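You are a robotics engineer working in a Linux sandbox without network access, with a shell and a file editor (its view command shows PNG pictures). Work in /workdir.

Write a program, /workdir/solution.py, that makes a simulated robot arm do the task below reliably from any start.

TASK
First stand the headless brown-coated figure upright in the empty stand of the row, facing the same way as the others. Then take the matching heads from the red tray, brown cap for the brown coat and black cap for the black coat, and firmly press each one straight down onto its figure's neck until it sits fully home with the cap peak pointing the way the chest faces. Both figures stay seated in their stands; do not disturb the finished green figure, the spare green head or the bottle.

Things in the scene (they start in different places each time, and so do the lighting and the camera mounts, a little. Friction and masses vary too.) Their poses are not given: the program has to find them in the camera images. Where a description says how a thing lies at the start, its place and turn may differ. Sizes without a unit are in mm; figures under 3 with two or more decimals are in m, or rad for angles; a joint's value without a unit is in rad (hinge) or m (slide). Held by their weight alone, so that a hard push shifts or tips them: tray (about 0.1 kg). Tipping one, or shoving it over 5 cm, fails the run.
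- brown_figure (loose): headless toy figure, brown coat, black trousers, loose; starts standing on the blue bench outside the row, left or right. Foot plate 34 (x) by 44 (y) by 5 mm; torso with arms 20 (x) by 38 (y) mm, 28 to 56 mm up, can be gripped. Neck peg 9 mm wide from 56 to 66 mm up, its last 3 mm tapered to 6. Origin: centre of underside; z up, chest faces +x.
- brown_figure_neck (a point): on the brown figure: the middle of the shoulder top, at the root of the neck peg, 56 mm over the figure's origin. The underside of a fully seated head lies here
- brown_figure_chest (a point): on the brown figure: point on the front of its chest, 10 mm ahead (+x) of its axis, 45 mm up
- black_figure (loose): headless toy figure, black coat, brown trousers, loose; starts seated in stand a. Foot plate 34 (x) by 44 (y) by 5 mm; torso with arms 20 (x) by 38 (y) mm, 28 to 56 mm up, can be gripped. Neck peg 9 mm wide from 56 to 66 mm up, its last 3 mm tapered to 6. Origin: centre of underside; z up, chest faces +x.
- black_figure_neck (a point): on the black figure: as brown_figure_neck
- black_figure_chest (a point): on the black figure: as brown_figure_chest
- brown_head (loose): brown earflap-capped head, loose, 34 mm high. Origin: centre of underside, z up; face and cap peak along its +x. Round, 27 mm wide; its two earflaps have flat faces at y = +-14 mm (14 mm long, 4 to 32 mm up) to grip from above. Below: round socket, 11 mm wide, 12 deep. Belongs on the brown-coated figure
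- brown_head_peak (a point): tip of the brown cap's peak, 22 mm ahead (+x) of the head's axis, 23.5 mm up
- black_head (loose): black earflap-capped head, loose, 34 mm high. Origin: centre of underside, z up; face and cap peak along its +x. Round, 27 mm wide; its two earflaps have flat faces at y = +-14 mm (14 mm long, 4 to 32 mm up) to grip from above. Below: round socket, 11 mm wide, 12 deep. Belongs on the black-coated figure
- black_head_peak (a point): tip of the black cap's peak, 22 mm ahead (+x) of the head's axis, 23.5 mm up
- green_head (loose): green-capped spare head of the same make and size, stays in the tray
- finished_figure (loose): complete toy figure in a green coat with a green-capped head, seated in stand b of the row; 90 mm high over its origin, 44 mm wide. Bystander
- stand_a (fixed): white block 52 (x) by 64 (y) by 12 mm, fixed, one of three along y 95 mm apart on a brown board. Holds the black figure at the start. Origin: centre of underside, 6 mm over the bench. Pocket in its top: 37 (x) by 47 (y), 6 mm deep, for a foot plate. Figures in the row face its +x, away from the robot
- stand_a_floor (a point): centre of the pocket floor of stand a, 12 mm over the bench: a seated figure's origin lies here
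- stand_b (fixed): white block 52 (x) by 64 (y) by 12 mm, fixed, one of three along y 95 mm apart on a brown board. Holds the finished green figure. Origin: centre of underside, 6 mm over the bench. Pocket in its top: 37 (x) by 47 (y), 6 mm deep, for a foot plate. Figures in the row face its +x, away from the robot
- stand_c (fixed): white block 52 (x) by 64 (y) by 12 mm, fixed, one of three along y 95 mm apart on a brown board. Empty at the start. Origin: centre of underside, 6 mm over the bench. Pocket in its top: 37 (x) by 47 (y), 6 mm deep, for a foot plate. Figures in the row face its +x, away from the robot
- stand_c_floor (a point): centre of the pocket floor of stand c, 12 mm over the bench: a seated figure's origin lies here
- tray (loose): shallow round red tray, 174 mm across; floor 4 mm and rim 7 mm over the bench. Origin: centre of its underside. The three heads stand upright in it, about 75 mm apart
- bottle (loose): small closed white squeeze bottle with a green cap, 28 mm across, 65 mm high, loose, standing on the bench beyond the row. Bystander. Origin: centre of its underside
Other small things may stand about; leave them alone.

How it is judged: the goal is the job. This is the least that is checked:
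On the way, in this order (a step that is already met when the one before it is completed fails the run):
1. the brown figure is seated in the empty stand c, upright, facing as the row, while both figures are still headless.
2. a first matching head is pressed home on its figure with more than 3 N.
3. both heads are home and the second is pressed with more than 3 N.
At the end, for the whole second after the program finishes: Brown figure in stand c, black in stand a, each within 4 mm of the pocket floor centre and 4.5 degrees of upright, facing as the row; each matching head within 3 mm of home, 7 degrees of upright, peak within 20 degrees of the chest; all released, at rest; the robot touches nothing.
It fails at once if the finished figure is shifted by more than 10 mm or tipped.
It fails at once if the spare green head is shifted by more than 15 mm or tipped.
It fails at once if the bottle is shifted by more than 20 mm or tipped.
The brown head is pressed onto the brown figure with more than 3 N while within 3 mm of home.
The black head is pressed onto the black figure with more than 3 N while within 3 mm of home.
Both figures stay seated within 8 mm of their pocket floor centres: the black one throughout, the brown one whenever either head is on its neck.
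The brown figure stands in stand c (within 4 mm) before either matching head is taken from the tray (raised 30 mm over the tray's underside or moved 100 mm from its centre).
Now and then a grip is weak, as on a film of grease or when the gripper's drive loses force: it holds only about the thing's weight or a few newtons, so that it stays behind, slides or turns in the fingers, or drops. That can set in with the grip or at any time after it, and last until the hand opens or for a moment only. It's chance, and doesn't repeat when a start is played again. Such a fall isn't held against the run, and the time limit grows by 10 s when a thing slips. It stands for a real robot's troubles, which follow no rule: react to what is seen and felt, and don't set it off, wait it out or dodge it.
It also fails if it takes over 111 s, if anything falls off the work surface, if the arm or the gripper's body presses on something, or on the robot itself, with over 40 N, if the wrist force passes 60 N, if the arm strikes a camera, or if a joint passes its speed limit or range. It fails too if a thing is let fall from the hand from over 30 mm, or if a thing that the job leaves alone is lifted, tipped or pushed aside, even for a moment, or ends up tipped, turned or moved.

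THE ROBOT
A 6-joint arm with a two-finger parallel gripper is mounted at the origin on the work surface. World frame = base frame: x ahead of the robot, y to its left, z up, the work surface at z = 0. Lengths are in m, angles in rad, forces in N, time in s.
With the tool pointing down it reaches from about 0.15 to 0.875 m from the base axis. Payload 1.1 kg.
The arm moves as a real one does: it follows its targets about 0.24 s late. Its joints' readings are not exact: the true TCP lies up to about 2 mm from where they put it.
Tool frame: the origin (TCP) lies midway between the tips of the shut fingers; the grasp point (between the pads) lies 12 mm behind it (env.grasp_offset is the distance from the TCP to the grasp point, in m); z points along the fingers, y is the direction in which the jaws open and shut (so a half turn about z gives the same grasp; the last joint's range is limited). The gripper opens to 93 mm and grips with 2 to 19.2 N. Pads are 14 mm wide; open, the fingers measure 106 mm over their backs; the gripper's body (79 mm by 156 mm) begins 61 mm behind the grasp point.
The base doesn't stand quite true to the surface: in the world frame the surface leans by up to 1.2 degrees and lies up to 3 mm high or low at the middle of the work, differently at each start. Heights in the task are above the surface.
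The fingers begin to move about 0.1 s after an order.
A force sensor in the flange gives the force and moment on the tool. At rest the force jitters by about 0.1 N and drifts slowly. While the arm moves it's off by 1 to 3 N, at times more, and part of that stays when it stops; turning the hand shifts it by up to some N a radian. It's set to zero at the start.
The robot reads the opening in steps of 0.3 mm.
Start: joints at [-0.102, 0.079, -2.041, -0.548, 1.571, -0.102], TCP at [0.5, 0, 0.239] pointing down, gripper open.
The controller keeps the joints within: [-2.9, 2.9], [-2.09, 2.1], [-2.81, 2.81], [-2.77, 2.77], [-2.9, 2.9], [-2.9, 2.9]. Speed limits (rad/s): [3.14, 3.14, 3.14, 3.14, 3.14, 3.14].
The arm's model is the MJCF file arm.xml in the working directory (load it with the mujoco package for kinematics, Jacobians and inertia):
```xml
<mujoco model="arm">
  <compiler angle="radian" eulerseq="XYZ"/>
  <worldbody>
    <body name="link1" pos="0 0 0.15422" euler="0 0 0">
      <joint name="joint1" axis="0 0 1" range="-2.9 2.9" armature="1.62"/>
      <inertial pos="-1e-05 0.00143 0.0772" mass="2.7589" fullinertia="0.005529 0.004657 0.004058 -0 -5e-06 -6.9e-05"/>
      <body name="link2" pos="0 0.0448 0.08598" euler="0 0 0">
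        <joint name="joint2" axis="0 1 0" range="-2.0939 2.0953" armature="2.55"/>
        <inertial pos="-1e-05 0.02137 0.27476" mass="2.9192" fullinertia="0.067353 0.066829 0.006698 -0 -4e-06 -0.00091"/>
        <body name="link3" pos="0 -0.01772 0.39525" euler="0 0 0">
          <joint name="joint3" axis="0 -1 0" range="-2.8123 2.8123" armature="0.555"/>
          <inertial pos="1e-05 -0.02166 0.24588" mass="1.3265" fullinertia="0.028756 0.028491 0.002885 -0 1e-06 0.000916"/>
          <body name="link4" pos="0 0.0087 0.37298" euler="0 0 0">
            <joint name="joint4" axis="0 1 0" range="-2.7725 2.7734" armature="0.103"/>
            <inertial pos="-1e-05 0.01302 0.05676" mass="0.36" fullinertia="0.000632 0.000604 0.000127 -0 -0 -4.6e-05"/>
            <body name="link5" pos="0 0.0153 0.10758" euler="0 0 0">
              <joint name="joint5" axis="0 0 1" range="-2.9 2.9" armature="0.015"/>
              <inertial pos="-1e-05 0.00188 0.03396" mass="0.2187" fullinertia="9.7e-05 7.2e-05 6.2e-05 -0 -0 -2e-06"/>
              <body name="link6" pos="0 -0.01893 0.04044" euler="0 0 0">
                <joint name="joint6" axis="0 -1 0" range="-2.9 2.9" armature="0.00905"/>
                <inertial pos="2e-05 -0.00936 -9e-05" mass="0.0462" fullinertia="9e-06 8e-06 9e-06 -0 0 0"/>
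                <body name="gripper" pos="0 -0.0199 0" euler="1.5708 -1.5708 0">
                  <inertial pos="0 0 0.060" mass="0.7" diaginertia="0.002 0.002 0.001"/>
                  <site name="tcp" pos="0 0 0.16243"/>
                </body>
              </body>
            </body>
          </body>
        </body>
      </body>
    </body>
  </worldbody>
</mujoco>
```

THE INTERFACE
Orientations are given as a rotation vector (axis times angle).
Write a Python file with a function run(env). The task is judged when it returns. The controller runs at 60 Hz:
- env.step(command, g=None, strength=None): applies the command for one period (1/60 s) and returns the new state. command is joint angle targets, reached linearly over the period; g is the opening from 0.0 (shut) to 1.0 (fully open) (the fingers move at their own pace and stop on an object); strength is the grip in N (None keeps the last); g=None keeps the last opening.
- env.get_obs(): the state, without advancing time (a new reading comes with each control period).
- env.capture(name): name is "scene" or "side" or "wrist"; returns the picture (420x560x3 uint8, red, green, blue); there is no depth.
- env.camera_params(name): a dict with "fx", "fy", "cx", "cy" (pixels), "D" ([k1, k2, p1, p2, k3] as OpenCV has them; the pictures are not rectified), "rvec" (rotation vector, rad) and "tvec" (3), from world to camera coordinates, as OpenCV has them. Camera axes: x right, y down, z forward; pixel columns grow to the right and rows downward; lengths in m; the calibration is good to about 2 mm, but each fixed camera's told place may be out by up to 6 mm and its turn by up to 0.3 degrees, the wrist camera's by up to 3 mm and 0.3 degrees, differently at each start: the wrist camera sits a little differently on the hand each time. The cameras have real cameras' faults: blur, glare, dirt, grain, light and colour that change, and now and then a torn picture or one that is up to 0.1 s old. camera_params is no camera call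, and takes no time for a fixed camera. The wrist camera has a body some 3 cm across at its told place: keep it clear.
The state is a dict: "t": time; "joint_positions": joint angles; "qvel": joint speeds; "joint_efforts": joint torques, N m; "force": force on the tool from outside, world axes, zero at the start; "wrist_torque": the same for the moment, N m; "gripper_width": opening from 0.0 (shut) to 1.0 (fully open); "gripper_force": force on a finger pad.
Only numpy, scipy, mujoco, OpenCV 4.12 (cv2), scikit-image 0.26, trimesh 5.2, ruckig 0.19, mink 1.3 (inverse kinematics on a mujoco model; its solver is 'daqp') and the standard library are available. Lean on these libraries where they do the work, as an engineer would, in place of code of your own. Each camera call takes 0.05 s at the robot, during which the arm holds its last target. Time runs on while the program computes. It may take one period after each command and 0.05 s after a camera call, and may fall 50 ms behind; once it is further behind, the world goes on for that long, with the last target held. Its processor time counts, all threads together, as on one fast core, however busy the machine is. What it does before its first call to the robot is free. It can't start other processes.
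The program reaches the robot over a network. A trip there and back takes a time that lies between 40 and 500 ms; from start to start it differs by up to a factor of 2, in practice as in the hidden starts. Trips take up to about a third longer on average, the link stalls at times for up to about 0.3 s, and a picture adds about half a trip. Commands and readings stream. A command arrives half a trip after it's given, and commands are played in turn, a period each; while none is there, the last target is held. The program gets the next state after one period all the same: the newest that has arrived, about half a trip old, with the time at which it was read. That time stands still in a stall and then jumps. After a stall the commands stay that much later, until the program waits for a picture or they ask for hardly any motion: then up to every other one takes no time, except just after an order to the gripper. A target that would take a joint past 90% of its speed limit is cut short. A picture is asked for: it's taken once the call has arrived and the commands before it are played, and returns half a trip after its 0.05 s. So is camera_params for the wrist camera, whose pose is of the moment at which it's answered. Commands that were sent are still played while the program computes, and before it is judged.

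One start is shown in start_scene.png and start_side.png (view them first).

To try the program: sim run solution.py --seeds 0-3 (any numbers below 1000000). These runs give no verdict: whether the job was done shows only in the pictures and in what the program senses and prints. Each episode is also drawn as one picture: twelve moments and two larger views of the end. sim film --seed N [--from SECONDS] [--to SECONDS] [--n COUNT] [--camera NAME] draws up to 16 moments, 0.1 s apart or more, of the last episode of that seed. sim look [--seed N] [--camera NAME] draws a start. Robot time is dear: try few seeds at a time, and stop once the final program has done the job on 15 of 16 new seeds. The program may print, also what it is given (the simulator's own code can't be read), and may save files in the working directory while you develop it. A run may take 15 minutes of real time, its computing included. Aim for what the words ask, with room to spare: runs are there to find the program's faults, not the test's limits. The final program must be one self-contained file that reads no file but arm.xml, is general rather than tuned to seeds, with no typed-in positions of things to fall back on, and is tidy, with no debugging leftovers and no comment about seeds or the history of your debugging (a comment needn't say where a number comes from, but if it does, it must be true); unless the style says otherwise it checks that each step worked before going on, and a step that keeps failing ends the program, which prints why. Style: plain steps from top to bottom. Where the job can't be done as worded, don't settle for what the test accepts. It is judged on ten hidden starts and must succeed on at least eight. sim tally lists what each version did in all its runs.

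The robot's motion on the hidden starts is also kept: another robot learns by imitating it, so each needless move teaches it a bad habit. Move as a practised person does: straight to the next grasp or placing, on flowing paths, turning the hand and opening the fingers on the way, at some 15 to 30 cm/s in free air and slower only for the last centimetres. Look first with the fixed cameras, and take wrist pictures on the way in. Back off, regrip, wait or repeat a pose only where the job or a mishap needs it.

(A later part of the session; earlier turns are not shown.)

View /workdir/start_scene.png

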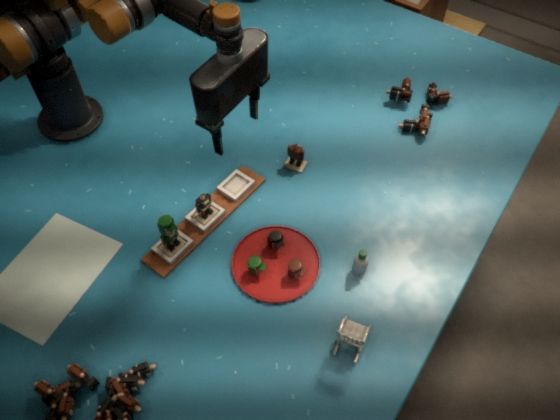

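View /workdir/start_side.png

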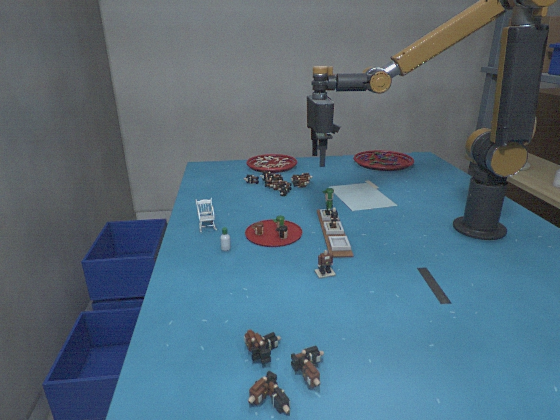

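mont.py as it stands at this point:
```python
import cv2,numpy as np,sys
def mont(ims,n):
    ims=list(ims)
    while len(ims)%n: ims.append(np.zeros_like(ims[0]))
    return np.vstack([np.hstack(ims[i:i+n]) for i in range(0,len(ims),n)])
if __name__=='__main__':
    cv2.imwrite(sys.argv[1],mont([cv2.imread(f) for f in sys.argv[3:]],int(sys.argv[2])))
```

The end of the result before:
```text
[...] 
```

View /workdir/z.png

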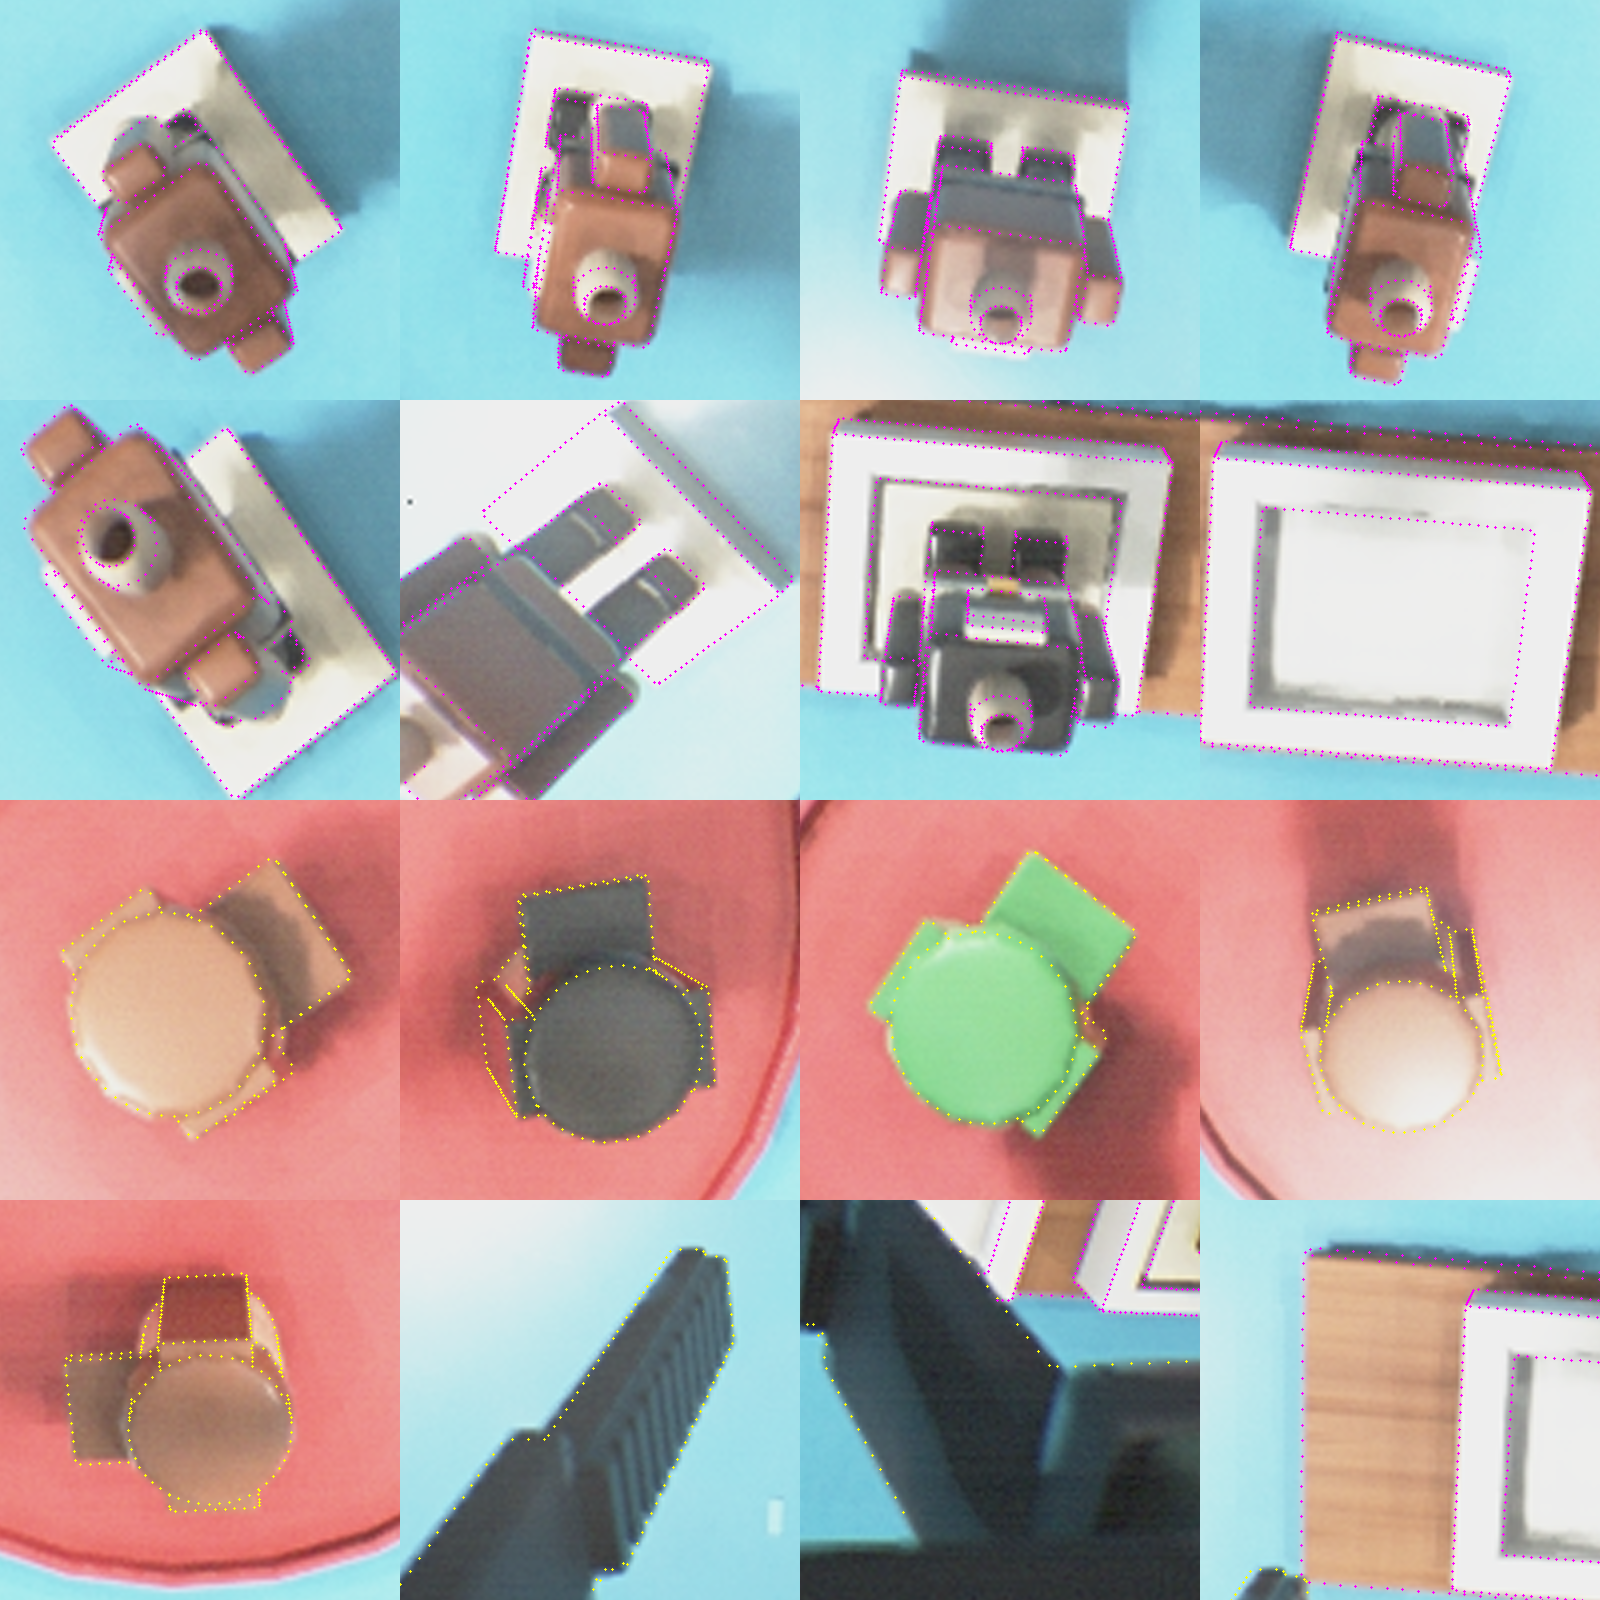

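```bash
cd /workdir; cat > dyn.py <<'E'
import pickle,numpy as np
from scipy import signal,optimize
d=pickle.load(open('data/p1.pkl','rb'));L=d['log']
t=np.array([l[3]['t'] for l in L]);qc=np.array([l[1] for l in L]);qm=np.array([l[3]['joint_positions'] for l in L]);w=np.array([l[3]['gripper_width'] for l in L]);g=np.array([l[2] for l in L])
cuts=[0]+[i for i in range(1,len(t)) if t[i]-t[i-1]>.3]+[len(t)]
for a,b in list(zip(cuts,cuts[1:]))[:16]:
  if b-a<60: continue
  out=[]
  for j in (0,1,2,5):
    if np.ptp(qc[a:b,j])<.03: continue
    tt=np.arange(0,(b-a)/60+1,1/240);u=np.interp(tt,np.arange(b-a)/60,qc[a:b,j]-qc[a,j]);t0=np.median(t[a:b]-np.arange(b-a)/60)
    def r(p):
        y=u
        for tau in p[1:]: k=np.exp(-1/240/tau);y=signal.lfilter([1-k],[1,-k],y)
        return (np.interp(t[a:b]-t0-p[0],tt,y)+qc[a,j]-qm[a:b,j])[10:]
    s=optimize.least_squares(r,[.2,.12,.04],bounds=([0,.003,.003],[1,1,1]));out.append((j,s.x.round(3),round(s.fun.std()*1e3,2)))
  print(out)
i=np.argmax(g<1);print(np.c_[t[i:i+50:2]-t[i],w[i:i+50:2]*93].round(2).T)
E
python dyn.py
cat > probe2.py <<'E'
import pickle,time
def run(env):
    d={'obs':env.get_obs()}
    for c in ['scene','side','wrist']: d[c]=env.capture(c)
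    for c in ['scene','side']: d[c+'_p']=env.camera_params(c)
    print(env.get_obs()['t'])
    pickle.dump(d,open('data/st_%d.pkl'%time.time_ns(),'wb'))
E
sim run probe2.py --seeds 2-25 | grep -A0 -E '^    [0-9]' | tr '\n' ' '; ls data | wc -l
```

```text
[(0, array([0.211, 0.112, 0.112]), np.float64(0.98)), (1, array([0.22 , 0.109, 0.109]), np.float64(2.28)), (2, array([0.327, 0.149, 0.003]), np.float64(0.7)), (5, array([0.196, 0.12 , 0.12 ]), np.float64(0.9))]
[(2, array([0.292, 0.13 , 0.003]), np.float64(0.48))]
[(1, array([0.246, 0.092, 0.092]), np.float64(0.04)), (2, array([0.295, 0.154, 0.003]), np.float64(0.45)), (5, array([0.228, 0.102, 0.102]), np.float64(0.6))]
[(5, array([0.238, 0.101, 0.101]), np.float64(0.58))]
[(5, array([0.209, 0.119, 0.119]), np.float64(5.76))]
[(0, array([0.262, 0.093, 0.093]), np.float64(0.03)), (1, array([0.321, 0.136, 0.003]), np.float64(0.78)), (2, array([0.31 , 0.144, 0.003]), np.float64(0.56)), (5, array([0.252, 0.121, 0.075]), np.float64(0.11))]
[(1, array([0.323, 0.131, 0.003]), np.float64(0.4))]
[(0, array([0.236, 0.121, 0.057]), np.float64(0.16)), (1, array([0.284, 0.131, 0.003]), np.float64(0.57)), (5, array([0.211, 0.102, 0.102]), np.float64(0.16))]
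[(1, array([0.271, 0.131, 0.023]), np.float64(0.39))]
[(0, array([0.265, 0.098, 0.098]), np.float64(0.3)), (1, array([0.247, 0.111, 0.064]), np.float64(0.21)), (2, array([0.242, 0.125, 0.057]), np.float64(1.03)), (5, array([0.234, 0.101, 0.101]), np.float64(0.16))]
[(2, array([0.299, 0.13 , 0.003]), np.float64(0.48))]
[(0, array([0.325, 0.135, 0.007]), np.float64(0.05)), (1, array([0.321, 0.139, 0.007]), np.float64(0.06)), (2, array([0.322, 0.157, 0.003]), np.float64(0.85)), (5, array([0.299, 0.152, 0.017]), np.float64(1.45))]
[(0, array([0.155, 0.194, 0.194]), np.float64(2.7)), (1, array([0.154, 0.19 , 0.19 ]), np.float64(1.37)), (2, array([0.15 , 0.193, 0.193]), np.float64(2.74)), (5, array([0.133, 0.197, 0.197]), np.float64(27.21))]
[(5, array([0.229, 0.206, 0.003]), np.float64(10.0))]
[(5, array([0.237, 0.158, 0.158]), np.float64(30.8))]
[(0, array([0.246, 0.097, 0.097]), np.float64(0.6)), (1, array([0.297, 0.151, 0.003]), np.float64(0.48)), (2, array([0.28 , 0.162, 0.003]), np.float64(0.51)), (5, array([0.222, 0.108, 0.108]), np.float64(3.63))]
[[0.000e+00 2.000e-02 2.000e-02 5.000e-02 8.000e-02 1.500e-01 1.800e-01
  2.100e-01 2.400e-01 2.700e-01 3.100e-01 3.600e-01 3.900e-01 4.200e-01
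  4.500e-01 4.900e-01 5.300e-01 5.700e-01 5.900e-01 6.200e-01 6.500e-01
  6.600e-01 6.900e-01 7.600e-01 7.700e-01]
 [9.310e+01 9.310e+01 9.310e+01 9.310e+01 9.310e+01 9.310e+01 9.310e+01
  9.310e+01 9.310e+01 9.089e+01 8.489e+01 7.259e+01 6.438e+01 6.091e+01
  5.838e+01 5.681e+01 5.618e+01 5.586e+01 5.586e+01 5.586e+01 5.586e+01
  5.586e+01 5.586e+01 5.586e+01 5.586e+01]]
    0.9417 --     0.75 --     0.7167 --     0.75 --     0.9 --     0.8333 --     1.05 --     0.925 --     0.875 --     0.6583 --     1.0 --     0.8667 --     1.1083 --     0.95 --     0.7 --     0.6833 --     0.8083 --     0.8583 --     0.6667 --     1.0167 --     1.025 --     0.7167 --     1.05 --     0.9333 28
```

```bash
cd /workdir; cat > part1.py <<'E'
"""Seat the brown figure in the empty stand, then press the matching heads onto both figures.

Things are found roughly by colour, then exactly by fitting models of their edges to wrist
pictures. One Kalman filter holds their poses along with the errors of the camera mount, the
joint readings and the bench plane. Lengths are in mm, angles in rad, poses are 4x4 matrices.
"""
import itertools

import cv2
import mink
import mujoco
import numpy as np
from scipy import ndimage
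from scipy.spatial.transform import Rotation

cv2.setNumThreads(1)

ARM = mujoco.MjModel.from_xml_path("arm.xml")
ARM_DATA = mujoco.MjData(ARM)
PERIOD = 1 / 60
FULL_OPENING = 93.0


class GaveUp(Exception):
    """A step kept failing."""


class Slipped(Exception):
    """The thing is no longer between the fingers."""


# ------------------------------------------------------------------ geometry

def pose(xyz=(0, 0, 0), turn=(0, 0, 0)):
    T = np.eye(4)
    T[:3, :3] = cv2.Rodrigues(np.array(turn, float))[0]
    T[:3, 3] = xyz
    return T


def upright(x=0, y=0, z=0, yaw=0):
    return pose((x, y, z), (0, 0, yaw))


def nudged(T, xyz=(0, 0, 0), turn=(0, 0, 0)):
    """T shifted, and turned about its own origin, along its parent's axes."""
    out = pose(T[:3, 3] + xyz, turn)
    out[:3, :3] = out[:3, :3] @ T[:3, :3]
    return out


def inverse(T):
    return np.linalg.inv(T)


def apply(T, points):
    return np.asarray(points, float) @ T[:3, :3].T + T[:3, 3]


def yaw_of(T):
    return np.arctan2(T[1, 0], T[0, 0])


def tilt_of(T):
    return np.arccos(np.clip(T[2, 2], -1, 1))


def angle_between(A, B):
    return np.arccos(np.clip((np.trace(A[:3, :3].T @ B[:3, :3]) - 1) / 2, -1, 1))


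def wrap(angle):
    return (angle + np.pi) % (2 * np.pi) - np.pi


def tcp_pose(joints):
    ARM_DATA.qpos[:] = joints
    mujoco.mj_kinematics(ARM, ARM_DATA)
    T = np.eye(4)
    T[:3, :3] = ARM_DATA.site_xmat[0].reshape(3, 3)
    T[:3, 3] = ARM_DATA.site_xpos[0] * 1000
    return T


# ------------------------------------------------------------------ what the things look like

def rectangle(x0, x1, y0, y1, z):
    corners = [(x0, y0, z), (x1, y0, z), (x1, y1, z), (x0, y1, z)]
    return [(corners[i - 1], corners[i]) for i in range(4)]


def box_edges(x0, x1, y0, y1, z0, z1):
    low, high = rectangle(x0, x1, y0, y1, z0), rectangle(x0, x1, y0, y1, z1)
    return low + high + [(a[0], b[0]) for a, b in zip(low, high)]


def circle(radius, z):
    ring = [(radius * np.cos(a), radius * np.sin(a), z) for a in np.linspace(0, 2 * np.pi, 25)]
    return list(zip(ring, ring[1:]))


def both_sides(x0, x1, y0, y1, z0, z1):
    return [(x0, x1, y0, y1, z0, z1), (x0, x1, -y1, -y0, z0, z1)]


def sample_edges(edges, spacing):
    """Points along line segments, and the piece of line that each stands for."""
    points, pieces = [np.zeros((0, 3))], [np.zeros((0, 3))]
    for a, b in np.array(edges, float):
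        n = max(1, round(np.linalg.norm(b - a) / spacing))
        points.append(a + np.outer((np.arange(n) + 0.5) / n, b - a))
        pieces.append(np.tile((b - a) / n, (n, 1)))
    return np.vstack(points), np.vstack(pieces)


class Shape:
    """Solids that hide what is behind them, and the edges to look for in a picture.

    Boxes are (x0, x1, y0, y1, z0, z1), cylinders (radius, z0, z1); blockers are boxes without edges.
    """

    def __init__(self, boxes=(), cylinders=(), blockers=(), lines=(), spacing=2.0):
        self.solids, self.cylinders = [*boxes, *blockers], cylinders
        edges = [*lines, *(e for box in boxes for e in box_edges(*box))]
        edges += [e for radius, _, top in cylinders for e in circle(radius, top)]
        self.points, self.pieces = sample_edges(edges, spacing)

    def edges_from(self, eye):
        """The fixed edges plus the cylinders' outlines as seen from `eye`."""
        outlines = []
        for radius, z0, z1 in self.cylinders:
            half = np.arccos(radius / max(radius, np.hypot(eye[0], eye[1])))
            for a in np.arctan2(eye[1], eye[0]) + np.array([-half, half]):
                outlines.append([(radius * np.cos(a), radius * np.sin(a), z) for z in (z0, z1)])
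        points, pieces = sample_edges(outlines, 3.0)
        return np.vstack([self.points, points]), np.vstack([self.pieces, pieces])

    def geoms(self, shrink=0.15):
        xml = ""
        for box in self.solids:
            low, high = np.array(box[0::2]), np.array(box[1::2])
            xml += '<geom type="box" pos="%f %f %f" size="%f %f %f"/>' % (
                *(low + high) / 2, *(high - low) / 2 - shrink)
        for radius, z0, z1 in self.cylinders:
            xml += '<geom type="cylinder" pos="0 0 %f" size="%f %f"/>' % (
                (z0 + z1) / 2, radius - 2 * shrink, (z1 - z0) / 2 - shrink)
        return xml


def finger_shape(side):
    """A finger, with its origin on the pad's face at the tip; `side` is its sign along the jaw axis."""
    solids = [(-6.3, 6.3, 0, 2.5, -45, -1.7), (-7.5, 7.5, 2.5, 6.9, -46, -1.9),
              (-10, 10, 2.9, 9.2, -85, -46.3), (-11.8, 11.8, 3, 28.5, -90, -70.8)]
    outline = [[(7.46, 6.9, -3), (7.46, 6.9, -40)], [(7.46, 3, -1.9), (7.46, 6.4, -1.9)],
               [(6.3, -0.1, -1.7), (-6.3, -0.1, -1.7)], [(-6.3, -0.1, -3), (-6.3, -0.1, -43)],
               [(10.03, 9.19, -48), (10.03, 9.19, -66)], [(-10.03, 2.87, -48), (-10.03, 2.87, -62)],
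               [(11.79, 12, -70.77), (11.79, 26, -70.77)]]
    return Shape(blockers=[both_sides(*box)[side < 0] for box in solids],
                 lines=np.array(outline) * (1, side, 1), spacing=1.0)


FIGURE = Shape(boxes=[(-17, 17, -22, 22, 0, 5), (-9.1, 9.1, -11.7, 11.7, 28, 54.6),
                      (9, 11.6, -6.2, 6.2, 41, 51.8), *both_sides(-4, 4, 11.6, 18.3, 29, 53.4),
                      *both_sides(-6.8, 10.8, 3.1, 12.9, 5, 11.5)],
               cylinders=[(4.5, 55, 63), (3, 63, 66)], blockers=both_sides(-5, 5, 2.5, 11.5, 11, 28))
HEAD = Shape(boxes=[(8, 21.9, -8.9, 8.9, 22.5, 25), *both_sides(-6.9, 6.9, 10, 13.9, 4, 32)],
             cylinders=[(12.3, 2, 33.3)], lines=circle(12.3, 2))
STAND = Shape(boxes=[(-26.3, 26.3, -32.2, 32.2, 0, 12)], lines=rectangle(-18.5, 18.5, -23.5, 23.5, 12),
              spacing=3.0)
BOARD_HALF = (31.7, 154.5)
SHAPES = {
    "board": Shape(boxes=[(-BOARD_HALF[0], BOARD_HALF[0], -BOARD_HALF[1], BOARD_HALF[1], 0, 6)], spacing=6.0),
    "stand a": STAND, "stand b": STAND, "stand c": STAND,
    "brown figure": FIGURE, "black figure": FIGURE,
    "green figure": Shape(blockers=[(-14, 14, -21, 21, 5, 91), (0, 23, -10, 10, 77, 82)]),
    "brown head": HEAD, "black head": HEAD, "green head": HEAD,
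    "left finger": finger_shape(-1), "right finger": finger_shape(1),
    "palm": Shape(blockers=[(-40, 24, -78, 78, -130, -92)]),
}
FINGERS = {"left finger": -1, "right finger": 1}
STANDS = ["stand a", "stand b", "stand c"]
HEADS = ["brown head", "black head", "green head"]
STAND_PITCH, BOARD_TOP, POCKET_FLOOR, STAND_TOP = 95.0, 6.0, 6.0, 12.0
TRAY_RADIUS, TRAY_FLOOR = 87.0, 4.0
SHOULDER, FIGURE_TOP, HEAD_TOP = 56.0, 66.0, 34.0


# ------------------------------------------------------------------ pictures

class Picture:
    """A picture with its lens. A wrist picture carries the arm's state; a fixed one, its told pose."""

    def __init__(self, rgb, params, state=None):
        self.rgb = cv2.GaussianBlur(rgb.astype(np.float32), (0, 0), 0.6)
        self.focal = np.array([params["fx"], params["fy"]])
        self.centre = np.array([params["cx"], params["cy"]])
        self.k1, self.k2 = params["D"][:2]
        self.told = pose(np.array(params["tvec"]) * 1000, params["rvec"])
        self.state = state
        self.size = np.array(rgb.shape[1::-1])
        # Edge direction at each pixel, as a doubled angle; its length saturates at 1 on a clear edge.
        gx, gy = (cv2.Sobel(self.rgb, -1, *d, scale=1 / 8) for d in ((1, 0), (0, 1)))
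        xx, yy, xy = (cv2.transform(a * b, np.ones((1, 3))) for a, b in ((gx, gx), (gy, gy), (gx, gy)))
        self.faint = 3.0 + 1.5 * np.sqrt(np.median((xx + yy)[::6, ::6]))
        self.direction = np.dstack([xx - yy, 2 * xy]) / (xx + yy + self.faint ** 2)[..., None]

    def project(self, points):
        xy = np.clip(points[..., :2] / np.maximum(points[..., 2:], 1.0), -1.5, 1.5)
        r2 = (xy * xy).sum(-1, keepdims=True)
        return xy * (1 + self.k1 * r2 + self.k2 * r2 * r2) * self.focal + self.centre

    def contains(self, pixels, margin=3):
        return ((pixels > margin) & (pixels < self.size - 1 - margin)).all(-1)

    def colours(self, pixels):
        grid = np.atleast_3d(pixels).astype(np.float32) if pixels.ndim == 3 else pixels[None].astype(np.float32)
        out = cv2.remap(self.rgb, grid, None, cv2.INTER_CUBIC, borderMode=cv2.BORDER_REPLICATE)
        return out.reshape(*pixels.shape[:-1], 3)

    def match(self, pixels, normals, lengths, reach):
        """How well these edges fit the picture (at most 1) when best shifted, and that shift."""
        steps = np.arange(-reach, reach + 1)
        shifts = np.stack(np.meshgrid(steps, steps), -1).reshape(-1, 2)
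        at = np.clip(np.round(pixels).astype(int), reach, self.size - 1 - reach) @ (1, self.size[0])
        found = self.direction.reshape(-1, 2).take((shifts @ (1, self.size[0]))[:, None] + at, axis=0)
        nx, ny = normals.T
        wanted = np.c_[nx * nx - ny * ny, 2 * nx * ny] * lengths[:, None]
        scores = found.reshape(len(shifts), -1) @ wanted.ravel().astype(np.float32) / (lengths.sum() + 20)
        return scores.max(), shifts[scores.argmax()]

    def edge_offsets(self, pixels, normals, reach):
        """Distance along each normal to the nearest clear edge, and how clear that is (0 to 1)."""
        steps = np.arange(-reach - 1, reach + 1.1, 0.5)
        line = pixels[:, None] + steps[:, None] * normals[:, None]
        along = normals[:, None, ::-1] * (1, -1)
        profile = sum(self.colours(line + k * along) for k in (-1, 0, 1)) / 3
        slope = np.linalg.norm(profile[:, 2:] - profile[:, :-2], axis=2)
        middle, steps = slope[:, 1:-1], steps[2:-2]
        merit = ((middle >= slope[:, :-2]) & (middle > slope[:, 2:])) * np.sqrt(middle)
        merit = merit * np.exp(-(steps / reach) ** 2)
        rows, best = np.arange(len(pixels)), merit.argmax(1)
        a, b, c = (slope[rows, best + k] for k in range(3))
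        clear = (merit.max(1) > 0) * np.clip((b / self.faint - 1) / 3, 0, 1)
        return (steps[best] + 0.25 * (a - c) / np.minimum(a - 2 * b + c, -1e-6)) * (clear > 0), clear


# ------------------------------------------------------------------ the estimate of the scene

MOUNT, JOINTS, BENCH = slice(0, 6), slice(6, 12), slice(12, 15)
SLOT = {name: slice(15 + 6 * i, 21 + 6 * i) for i, name in enumerate(SHAPES)}

# Standard deviations of a pose: x, y, z and the turns about them.
RIGID = (1e-3, 1e-3, 1e-3, 1e-5, 1e-5, 1e-5)
STANDING = (6, 6, 0.15, 0.001, 0.001, 0.15)
IN_POCKET = (1.2, 1.2, 0.1, 0.001, 0.001, 0.04)
UNSURE = (4, 4, 5, 0.12, 0.12, 0.15)
GRIPPED = (0.5, 0.5, 0.4, 0.008, 0.015, 0.02)
SHIFTED_IN_GRIP = (4, 0.5, 6, 0.008, 0.15, 0.02)


class World:
    """Poses of the things, each on the bench or in the hand, and the calibration errors."""

    def __init__(self, told_mount, middle):
        self.told_mount, self.middle = told_mount, np.array([middle[0], middle[1], 0])
        self.x = np.zeros(15 + 6 * len(SHAPES))
        self.P = np.diag(np.r_[[1.7] * 3, [0.003] * 3, [0.0015] * 6, 2.5, 0.012, 0.012,
                               np.tile(RIGID, len(SHAPES))] ** 2)
        self.base = {name: np.eye(4) for name in (*FINGERS, "palm")}
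        self.in_hand = set(self.base)
        bodies = "".join('<body name="%s" mocap="true">%s</body>' % (n, s.geoms()) for n, s in SHAPES.items())
        self.model = mujoco.MjModel.from_xml_string("<mujoco><worldbody>%s</worldbody></mujoco>" % bodies)
        self.data = mujoco.MjData(self.model)

    def put(self, name, T, spread, in_hand=False):
        """Start the estimate of a thing afresh."""
        slot = SLOT[name]
        self.base[name] = T
        self.in_hand = self.in_hand | {name} if in_hand else self.in_hand - {name}
        self.x[slot] = self.P[slot, :] = self.P[:, slot] = 0
        self.P[slot, slot] = np.diag(np.square(spread))

    def where(self, name, x=None):
        """A thing's pose on the bench, or in the hand if it is held."""
        change = (self.x if x is None else x)[SLOT[name]]
        return nudged(self.base[name], change[:3], change[3:])

    def bench(self, x):
        height, *lean = x[BENCH]
        return pose(self.middle + (0, 0, height), (*lean, 0)) @ pose(-self.middle)

    def hand(self, state, x=None):
        """The hand's true pose over the bench."""
        x = self.x if x is None else x
        return inverse(self.bench(x)) @ tcp_pose(state["joint_positions"] + x[JOINTS])

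    def camera_from(self, pic, in_hand, x=None):
        """The transform from the hand, or else from the bench, to the picture's camera."""
        x = self.x if x is None else x
        if pic.state is None:
            return pic.told @ self.bench(x)
        camera = self.told_mount @ pose(x[MOUNT][:3], x[MOUNT][3:])
        return inverse(camera if in_hand else self.hand(pic.state, x) @ camera)

    def seen(self, pic, name, x=None):
        """A thing's pose in the picture's camera."""
        T = self.camera_from(pic, name in self.in_hand, x) @ self.where(name, x)
        if name in FINGERS and pic.state is not None:
            T = T @ pose((0, FINGERS[name] * pic.state["gripper_width"] * FULL_OPENING / 2, 0))
        return T

    def _show(self, name, T):
        i = self.model.body(name).mocapid[0]
        self.data.mocap_pos[i] = T[:3, 3]
        mujoco.mju_mat2Quat(self.data.mocap_quat[i], T[:3, :3].ravel())

    def stage(self, pic):
        """Lay out the known solids before the camera, for the tests of what hides what."""
        for name in SHAPES:
            shown = name in self.base and (pic.state is not None or name not in self.in_hand)
            self._show(name, self.seen(pic, name) if shown else pose((0, 0, -1e4)))
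        mujoco.mj_kinematics(self.model, self.data)

    def unhidden(self, points):
        """Which of these points, given in the camera's frame, no staged solid hides."""
        ranges = np.linalg.norm(points, axis=1)
        hit, geom = np.empty(len(points)), np.empty(len(points), np.int32)
        mujoco.mj_multiRay(self.model, self.data, np.zeros(3), (points / ranges[:, None]).ravel(),
                           None, True, -1, geom, hit, None, len(points), 1e4)
        return (hit < 0) | (hit > ranges)

    def edges(self, pic, name, T):
        """The visible edge samples of a thing at camera pose T: points, pixels, normals, lengths."""
        self._show(name, T)
        mujoco.mj_kinematics(self.model, self.data)
        points, pieces = SHAPES[name].edges_from(inverse(T)[:3, 3])
        seen = apply(T, points)
        pixels = pic.project(seen)
        along = pic.project(seen + pieces @ T[:3, :3].T) - pixels
        lengths = np.linalg.norm(along, axis=1)
        keep = pic.contains(pixels) & (lengths > 0.1) & self.unhidden(seen)
        return points[keep], pixels[keep], along[keep, ::-1] * (-1, 1) / lengths[keep, None], lengths[keep]

    def search(self, pic, name, guesses, reach):
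        """Try each guessed pose, slid up to `reach` pixels. Returns (score, pose) pairs, best first."""
        self.stage(pic)
        camera = self.camera_from(pic, name in self.in_hand)
        results = []
        for guess in guesses:
            points, *edges = self.edges(pic, name, camera @ guess)
            if len(points) < 12:
                results.append((0.0, guess))
                continue
            score, shift = pic.match(*edges, reach)
            probe = pic.project(apply(camera, apply(guess, points.mean(0)) + np.eye(3, k=-1)))
            slide = np.linalg.solve((probe[1:] - probe[0]).T, shift)
            results.append((score, nudged(guess, (*slide, 0))))
        return sorted(results, key=lambda result: -result[0])

    def score(self, pic, name):
        return self.search(pic, name, [self.where(name)], 0)[0][0]

    def _jacobian(self, pic, name, points, normals):
        """How far each edge sample moves along its normal per unit of each state variable."""
        J = np.zeros((len(points), len(self.x)))
        pixels = pic.project(apply(self.seen(pic, name), points))
        for k in np.r_[MOUNT, SLOT[name]] if name in self.in_hand else np.r_[:15, SLOT[name]]:
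            x = self.x.copy()
            x[k] += 1e-5
            J[:, k] = ((pic.project(apply(self.seen(pic, name, x), points)) - pixels) * normals).sum(1) / 1e-5
        return J

    def refine(self, pic, names, reaches=(4, 3, 2, 2)):
        """Kalman update from the edges of the named things in a wrist picture."""
        self.stage(pic)
        samples = []
        for name in names:
            points, _, normals, lengths = self.edges(pic, name, self.seen(pic, name))
            if len(points) >= 12:
                samples.append((name, points, normals, lengths, self._jacobian(pic, name, points, normals)))
        if not samples:
            return
        J = np.vstack([sample[4] for sample in samples])
        prior, information = self.x.copy(), np.linalg.inv(self.P)
        for reach in reaches:
            offsets, weights = [], []
            for name, points, normals, lengths, _ in samples:
                offset, clear = pic.edge_offsets(pic.project(apply(self.seen(pic, name), points)), normals, reach)
                offsets.append(offset)
                weights.append(clear * lengths / (20 * 0.5 ** 2))  # 20 px of edge is worth one reading of 0.5 px
            offsets, weights = np.concatenate(offsets), np.concatenate(weights)
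            step = np.zeros(len(prior))
            for width in (0.8 * reach, 0.5 * reach, 0.5 * reach):
                JW = J.T * (weights / (1 + ((offsets - J @ step) / width) ** 2) ** 2)
                H = information + JW @ J
                step = np.linalg.solve(H, JW @ offsets + information @ (prior - self.x))
            self.x += step
        self.P = np.linalg.inv(H)


# ------------------------------------------------------------------ finding things

CELL = 3.0            # of the plan views, in mm
WORK_RADIUS = 380.0   # the work lies within this distance of the hand's starting place
GOOD_FIT = 0.35


def turned(T, step, span=np.pi):
    """T turned about the vertical in steps, up to `span` either way."""
    return [nudged(T, turn=(0, 0, a)) for a in np.arange(-span, span - 1e-6, step)]


def plan_view(world, pic, height):
    """The picture laid onto a level plane: cell positions, log colours, and which cells it covers."""
    steps = np.arange(-WORK_RADIUS, WORK_RADIUS, CELL)
    cells = np.stack(np.meshgrid(steps, steps, [height], indexing="ij"), -1)[:, :, 0] + world.middle
    pixels = pic.project(apply(world.camera_from(pic, False), cells))
    covered = pic.contains(pixels)
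    if pic.state is not None:
        covered &= pixels[..., 1] < pic.project(world.camera_from(pic, True)[:3, 3])[1]  # above the fingers
    return cells, np.log(np.maximum(pic.colours(pixels), 0) + 8), covered


def blend(world, pics, height, feature):
    """A plan of feature(red, green, blue), taken from the first picture that covers each place."""
    plan = None
    for pic in reversed(pics):
        cells, colours, covered = plan_view(world, pic, height)
        value = feature(*np.moveaxis(colours, -1, 0))
        plan = np.where(covered, value, np.median(value[covered]) if plan is None else plan)
    return cells, plan.astype(np.float32)


def peaks(cells, plan, count, apart):
    """The places of the highest values of a plan, at least `apart` from one another."""
    plan, found = plan.copy(), []
    for _ in range(count):
        found.append(cells[np.unravel_index(plan.argmax(), plan.shape)])
        plan[np.linalg.norm(cells - found[-1], axis=-1) < apart] = -np.inf
    return found


def stencil_response(plan, inside, outline):
    """Mean of the plan over `inside` less its mean over the rest of `outline`, at every place."""
    ring = outline & ~inside
    return cv2.filter2D(plan, -1, (inside / inside.sum() - ring / ring.sum()).astype(np.float32))


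def stencil_grid(radius):
    steps = np.arange(-(radius // CELL), radius // CELL + 1) * CELL
    return np.meshgrid(steps, steps, indexing="ij")


def spot_response(plan, radius, surround):
    r = np.hypot(*stencil_grid(surround))
    return stencil_response(plan, r < radius, r < surround)


def warmth(red, green, blue):
    """0 on the blue bench, 1 on anything brown or red, and between on white."""
    return np.clip((red - blue + 0.2) / 0.4, 0, 1)


def find_tray(world, pics):
    cells, plan = blend(world, pics, TRAY_FLOOR, lambda r, g, b: np.clip(r - g, -0.1, 0.3))
    return peaks(cells, spot_response(plan, TRAY_RADIUS, TRAY_RADIUS + 15), 1, 0)[0]


def find_row(world, pics, tray):
    """Place the board, its three stands and the two figures that stand in them."""
    wrist = pics[0]
    cells, plan = blend(world, pics, BOARD_TOP, warmth)
    plan[np.linalg.norm(cells - tray, axis=-1) < TRAY_RADIUS + 5] = 0
    gx, gy = stencil_grid(BOARD_HALF[1] + 20)
    fits = []
    for yaw in np.radians(np.arange(-30, 31, 3)):
        across, along = abs(gx * np.cos(yaw) + gy * np.sin(yaw)), abs(gy * np.cos(yaw) - gx * np.sin(yaw))
        response = stencil_response(plan, *((across < BOARD_HALF[0] + m) & (along < BOARD_HALF[1] + m)
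                                            for m in (0, 12)))
        fits.append((response.max(), *peaks(cells, response, 1, 0)[0][:2], 0, yaw))
    rough = upright(*max(fits)[1:])
    board = world.search(wrist, "board", turned(rough, 0.01, 0.06), 8)[0][1]
    world.put("board", board, STANDING)

    stands = [world.search(wrist, "stand a", [board @ upright(0, k * STAND_PITCH, BOARD_TOP)], 6)[0][1]
              for k in (-1, 0, 1)]

    def colours_on(stand, points):
        return wrist.colours(wrist.project(apply(world.camera_from(wrist, False) @ stand, points))) + 8

    def greenness(stand):
        r, g, b = np.log(colours_on(stand, [(0, y, z) for y in (-6, 0, 6) for z in range(40, 97, 4)])).T
        return np.maximum(g - np.maximum(r, b), 0).mean()

    def brightness(stand):
        return colours_on(stand, [(x, y, 14) for x in (-6, 0, 6) for y in (-9, -5, 5, 9)]).mean()

    green = stands.pop(int(np.argmax([greenness(stand) for stand in stands])))
    black, empty = sorted(stands, key=brightness)
    for name, stand in zip(STANDS, (black, green, empty)):
        world.put(name, stand, (4, 4, 0.1, 0.001, 0.001, 0.02))
    world.put("green figure", green @ upright(z=POCKET_FLOOR), RIGID)
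    world.put("black figure", black @ upright(z=POCKET_FLOOR), (3, 3, *IN_POCKET[2:]))


def clearest(world, pics, T):
    """The first of the pictures that has a thing at T well inside it."""
    for pic in pics:
        corners = apply(world.camera_from(pic, False) @ T, list(itertools.product((-12, 12), (-12, 12), (0, 40))))
        if pic.contains(pic.project(corners)).all():
            return pic
    return pics[-1]


def find_heads(world, pics, tray):
    """The three spots in the tray that are least red: green, black and brown, in that order."""
    cap = TRAY_FLOOR + HEAD_TOP
    cells, plan = blend(world, pics, cap, lambda r, g, b: cv2.morphologyEx(
        cv2.blur(g - r, (3, 3)), cv2.MORPH_TOPHAT, cv2.getStructuringElement(cv2.MORPH_ELLIPSE, (17, 17))))
    response = spot_response(plan, 12, 27)
    response[np.linalg.norm(cells[..., :2] - tray[:2], axis=-1) > TRAY_RADIUS - 25] = -np.inf
    found = []
    for x, y, _ in peaks(cells, response, 3, 45):
        rough = upright(x, y, TRAY_FLOOR)
        pic = clearest(world, pics, rough)
        head = world.search(pic, "brown head", turned(rough, np.pi / 15), 6)[0][1]
        top = [(dx, dy, HEAD_TOP) for dx in (-5, 0, 5) for dy in (-5, 0, 5)]
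        r, g, _ = pic.colours(pic.project(apply(world.camera_from(pic, False) @ head, top))).mean(0) + 8
        found.append((g / r, head))
    for name, (_, head) in zip(HEADS, sorted(found, key=lambda item: item[0])):
        world.put(name, head, STANDING)


def find_brown_figure(world, pics, tray):
    """Of the brown spots beside the row and the tray, take the one most like a standing figure."""
    cells, plan = blend(world, pics, 45, warmth)
    response = spot_response(plan, 14, 45)
    on_board = abs(apply(inverse(world.where("board")), cells))
    response[(on_board[..., :2] < np.add(BOARD_HALF, 12)).all(-1)] = -np.inf
    response[np.linalg.norm(cells[..., :2] - tray[:2], axis=-1) < TRAY_RADIUS + 12] = -np.inf
    response[np.linalg.norm(cells - world.middle, axis=-1) > WORK_RADIUS] = -np.inf
    fits = []
    for x, y, _ in peaks(cells, response, 4, 35):
        rough = upright(x, y)
        fits.append(world.search(clearest(world, pics, rough), "brown figure", turned(rough, np.pi / 12), 9)[0])
        if fits[-1][0] > GOOD_FIT + 0.1:
            break
    world.put("brown figure", max(fits, key=lambda fit: fit[0])[1], STANDING)
    return fits
E
cat > t1.py <<'E'
import glob,pickle,time,cv2,numpy as np
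from part1 import *
from mont import mont
np.set_printoptions(precision=2,suppress=True,linewidth=190)
WP=pickle.load(open('data/p1.pkl','rb'))['pics'][1]['P']
def overlay(w,pic,s=2):
    im=cv2.resize(np.clip(pic.rgb[:,:,::-1],0,255).astype(np.uint8),None,fx=s,fy=s,interpolation=cv2.INTER_CUBIC);w.stage(pic)
    for n in w.base:
        if pic.state is None and n in w.in_hand: continue
        if n in('palm','green figure'):continue
        _,u,_,_=w.edges(pic,n,w.seen(pic,n))
        for a in u: cv2.circle(im,tuple(((a+.5)*s-.5).round().astype(int)),0 if s<3 else 1,(0,255,255) if 'brown' in n or n=='stand c' else (255,0,255) if 'black' in n else (0,255,0),-1)
    return im
def start(d):
    o=d['obs'];w=World(pose([77.99,-1.1,-142.01],[-.23549,-.2334,1.55881]),tcp_pose(o['joint_positions'])[:3,3])
    pics=[Picture(d['wrist'],WP,o),Picture(d['scene'],d['scene_p'])];side=Picture(d['side'],d['side_p']);t=[time.process_time()]
    w.refine(pics[0],FINGERS,(12,8,5,3,2));t+=[time.process_time()]
    tray=find_tray(w,pics);t+=[time.process_time()];find_row(w,pics,tray);t+=[time.process_time()];find_heads(w,pics,tray);t+=[time.process_time()];f=find_brown_figure(w,pics,tray);t+=[time.process_time()]
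    names=['board',*STANDS,'black figure','brown figure',*HEADS];w.refine(pics[0],names);t+=[time.process_time()]
    return w,pics+[side],f,names,np.diff(t)
if __name__=='__main__':
  ims=[];M=[]
  for i,f in enumerate(sorted(glob.glob('data/st_*'))):
    w,pics,f,names,t=start(pickle.load(open(f,'rb')));M.append(w.x[:6].copy())
    print(i+2,w.x[:3],w.x[3:6]*1e3,w.x[12:15]*[1,1e3,1e3],np.array([w.score(pics[0],n) for n in [*FINGERS,*names]]),np.array([a[0] for a in f]),round(pics[0].faint,1))
    ims.append(overlay(w,pics[0])[:600])
  print(t,np.mean(M,0)*[1,1,1,1e3,1e3,1e3],np.std(M,0)*[1,1,1,1e3,1e3,1e3])
  for i in range(0,len(ims),8):cv2.imwrite('s%d.png'%(i//8),mont(ims[i:i+8],2))
E
OMP_NUM_THREADS=1 python t1.py
```

```text
2 [-0.24  0.69  0.37] [0.82 0.91 0.38] [-1.73  3.19  1.55] [0.01 0.   0.9  0.78 0.8  0.86 0.39 0.69 0.45 0.57 0.59] [0.39 0.21 0.15 0.63] 3.9
3 [-0.68  3.37 -1.84] [ 0.69 -0.93 -2.52] [0.38 6.2  3.41] [-0.    0.    0.91  0.82  0.78  0.82  0.45  0.59  0.51  0.59  0.63] [0.58] 4.3
4 [ 0.04  2.44 -3.06] [1.93 0.19 1.71] [ 3.55 -1.37 13.78] [0.   0.01 0.91 0.76 0.79 0.86 0.42 0.58 0.59 0.59 0.59] [0.6] 4.5
5 [-0.32 -1.11 -1.46] [ 1.32 -2.02 -3.25] [-1.12  7.5   0.66] [ 0.01 -0.02  0.91  0.77  0.8   0.82  0.37  0.6   0.55  0.53  0.  ] [0.57] 4.0
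6 [-0.96  0.29  1.5 ] [ 1.04 -0.09  0.99] [ 1.7  -6.87 11.59] [-0.07 -0.03  0.85  0.74  0.71  0.8   0.4   0.33  0.45  0.58  0.57] [0.23 0.18 0.2  0.34] 6.6
7 [ 0.74  0.79 -0.29] [1.6  0.64 0.36] [0.72 6.53 3.93] [0.01 0.03 0.91 0.81 0.85 0.87 0.44 0.62 0.59 0.53 0.68] [0.22 0.23 0.18 0.57] 3.9
8 [-1.06  0.56  0.33] [ 0.44 -1.7  -0.54] [-0.04 -3.89 10.27] [0.02 0.02 0.88 0.78 0.8  0.77 0.47 0.61 0.46 0.57 0.6 ] [0.57] 4.4
9 [ 1.16  0.15 -0.14] [ 1.63 -2.07 -3.52] [-0.13 -3.23 11.01] [-0.01  0.02  0.9   0.76  0.8   0.88  0.43  0.56  0.53  0.61  0.63] [0.51] 4.1
10 [ 1.52 -0.25 -2.35] [1.46 2.   1.01] [ 2.28  1.6  13.04] [-0.02  0.02  0.9   0.79  0.84  0.81  0.46  0.63  0.49  0.57  0.6 ] [0.54] 4.2
11 [-0.5  -1.07 -2.03] [ 0.9  -3.   -2.73] [-2.46 -6.44 -2.52] [0.02 0.06 0.87 0.75 0.75 0.81 0.38 0.59 0.51 0.57 0.68] [0.54] 5.0
12 [0.19 1.31 1.37] [ 0.48 -0.18 -0.29] [-0.51 -5.54 -3.23] [-0.02 -0.02  0.91  0.8   0.81  0.86  0.41  0.57  0.47  0.5   0.6 ] [0.52] 4.8
13 [-1.33  0.29  0.93] [ 0.   -2.16 -2.01] [ 1.1   4.39 11.56] [0.   0.01 0.93 0.81 0.83 0.85 0.39 0.6  0.26 0.67 0.67] [0.58] 4.1
14 [-0.73 -0.53 -0.35] [ 1.07 -0.13  0.24] [-0.75 -5.33  5.84] [ 0.   -0.01  0.9   0.77  0.83  0.82  0.35  0.3   0.51  0.5   0.62] [0.41 0.28 0.17 0.19] 5.3
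15 [2.41 1.02 1.13] [ 1.24  1.35 -0.56] [-1.87  7.13  3.84] [0.01 0.02 0.91 0.83 0.81 0.87 0.4  0.57 0.51 0.56 0.6 ] [0.55] 4.1
16 [ 0.57 -1.05  0.67] [ 0.84 -1.4  -1.98] [  1.81 -10.84   7.69] [-0.03 -0.02  0.9   0.77  0.81  0.84  0.36  0.57  0.54  0.55  0.63] [0.46] 5.2
17 [0.61 2.06 1.62] [ 0.22 -2.13 -3.7 ] [-0.17  6.45 -0.96] [ 0.02 -0.    0.91  0.83  0.8   0.81  0.46  0.59  0.54  0.53  0.62] [0.2  0.58] 4.1
18 [-0.33 -1.47  1.19] [ 0.08 -1.49 -2.09] [ -0.11   0.15 -10.25] [ 0.01 -0.03  0.85  0.78  0.78  0.86  0.42  0.56  0.22  0.5   0.  ] [0.18 0.19 0.51] 4.0
19 [-0.11  0.91  0.47] [ 1.3  -0.35  0.69] [  0.07 -10.08  -4.85] [ 0.01 -0.    0.83  0.8   0.74  0.77  0.39  0.63  0.51  0.56  0.61] [0.45] 4.2
20 [ 1.52 -0.12 -0.7 ] [-0.21 -0.16 -2.63] [-0.3   4.04 -2.29] [-0.01  0.02  0.9   0.78  0.8   0.8   0.38  0.5   0.52  0.64  0.58] [0.48] 4.8
21 [0.07 1.72 0.31] [ 1.38 -1.98 -1.28] [  2.84 -12.23  17.43] [0.01 0.05 0.92 0.82 0.8  0.87 0.4  0.63 0.17 0.62 0.62] [0.51] 3.8
22 [-0.34  0.07 -1.77] [ 0.65 -0.74  1.02] [-0.58 -7.49  8.66] [0.   0.01 0.91 0.82 0.84 0.87 0.42 0.58 0.37 0.52 0.61] [0.22 0.18 0.56] 3.9
23 [-0.2  -0.38  1.71] [ 0.93 -2.17 -3.17] [ 1.3  -7.57  5.3 ] [-0.01  0.02  0.93  0.77  0.8   0.77  0.43  0.6   0.61  0.61  0.68] [0.44 0.21 0.16 0.31] 3.9
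24 [2.07 1.87 3.81] [0.21 1.59 2.4 ] [-3.97  9.93 -1.3 ] [-0.03 -0.02  0.95  0.72  0.84  0.75  0.46  0.    0.64  0.64  0.68] [0.23 0.14 0.05 0.2 ] 4.1
25 [ 1.61 -0.53 -0.5 ] [0.75 1.42 1.43] [ 1.12 -2.69 19.23] [-0.01 -0.01  0.91  0.8   0.82  0.85  0.4   0.09  0.51  0.42  0.62] [0.22 0.18 0.45] 4.0
[0.06 0.08 0.8  0.37 0.5  0.28] [ 0.24  0.46  0.04  0.87 -0.61 -0.84] [1.   1.2  1.55 0.55 1.39 1.83]
```

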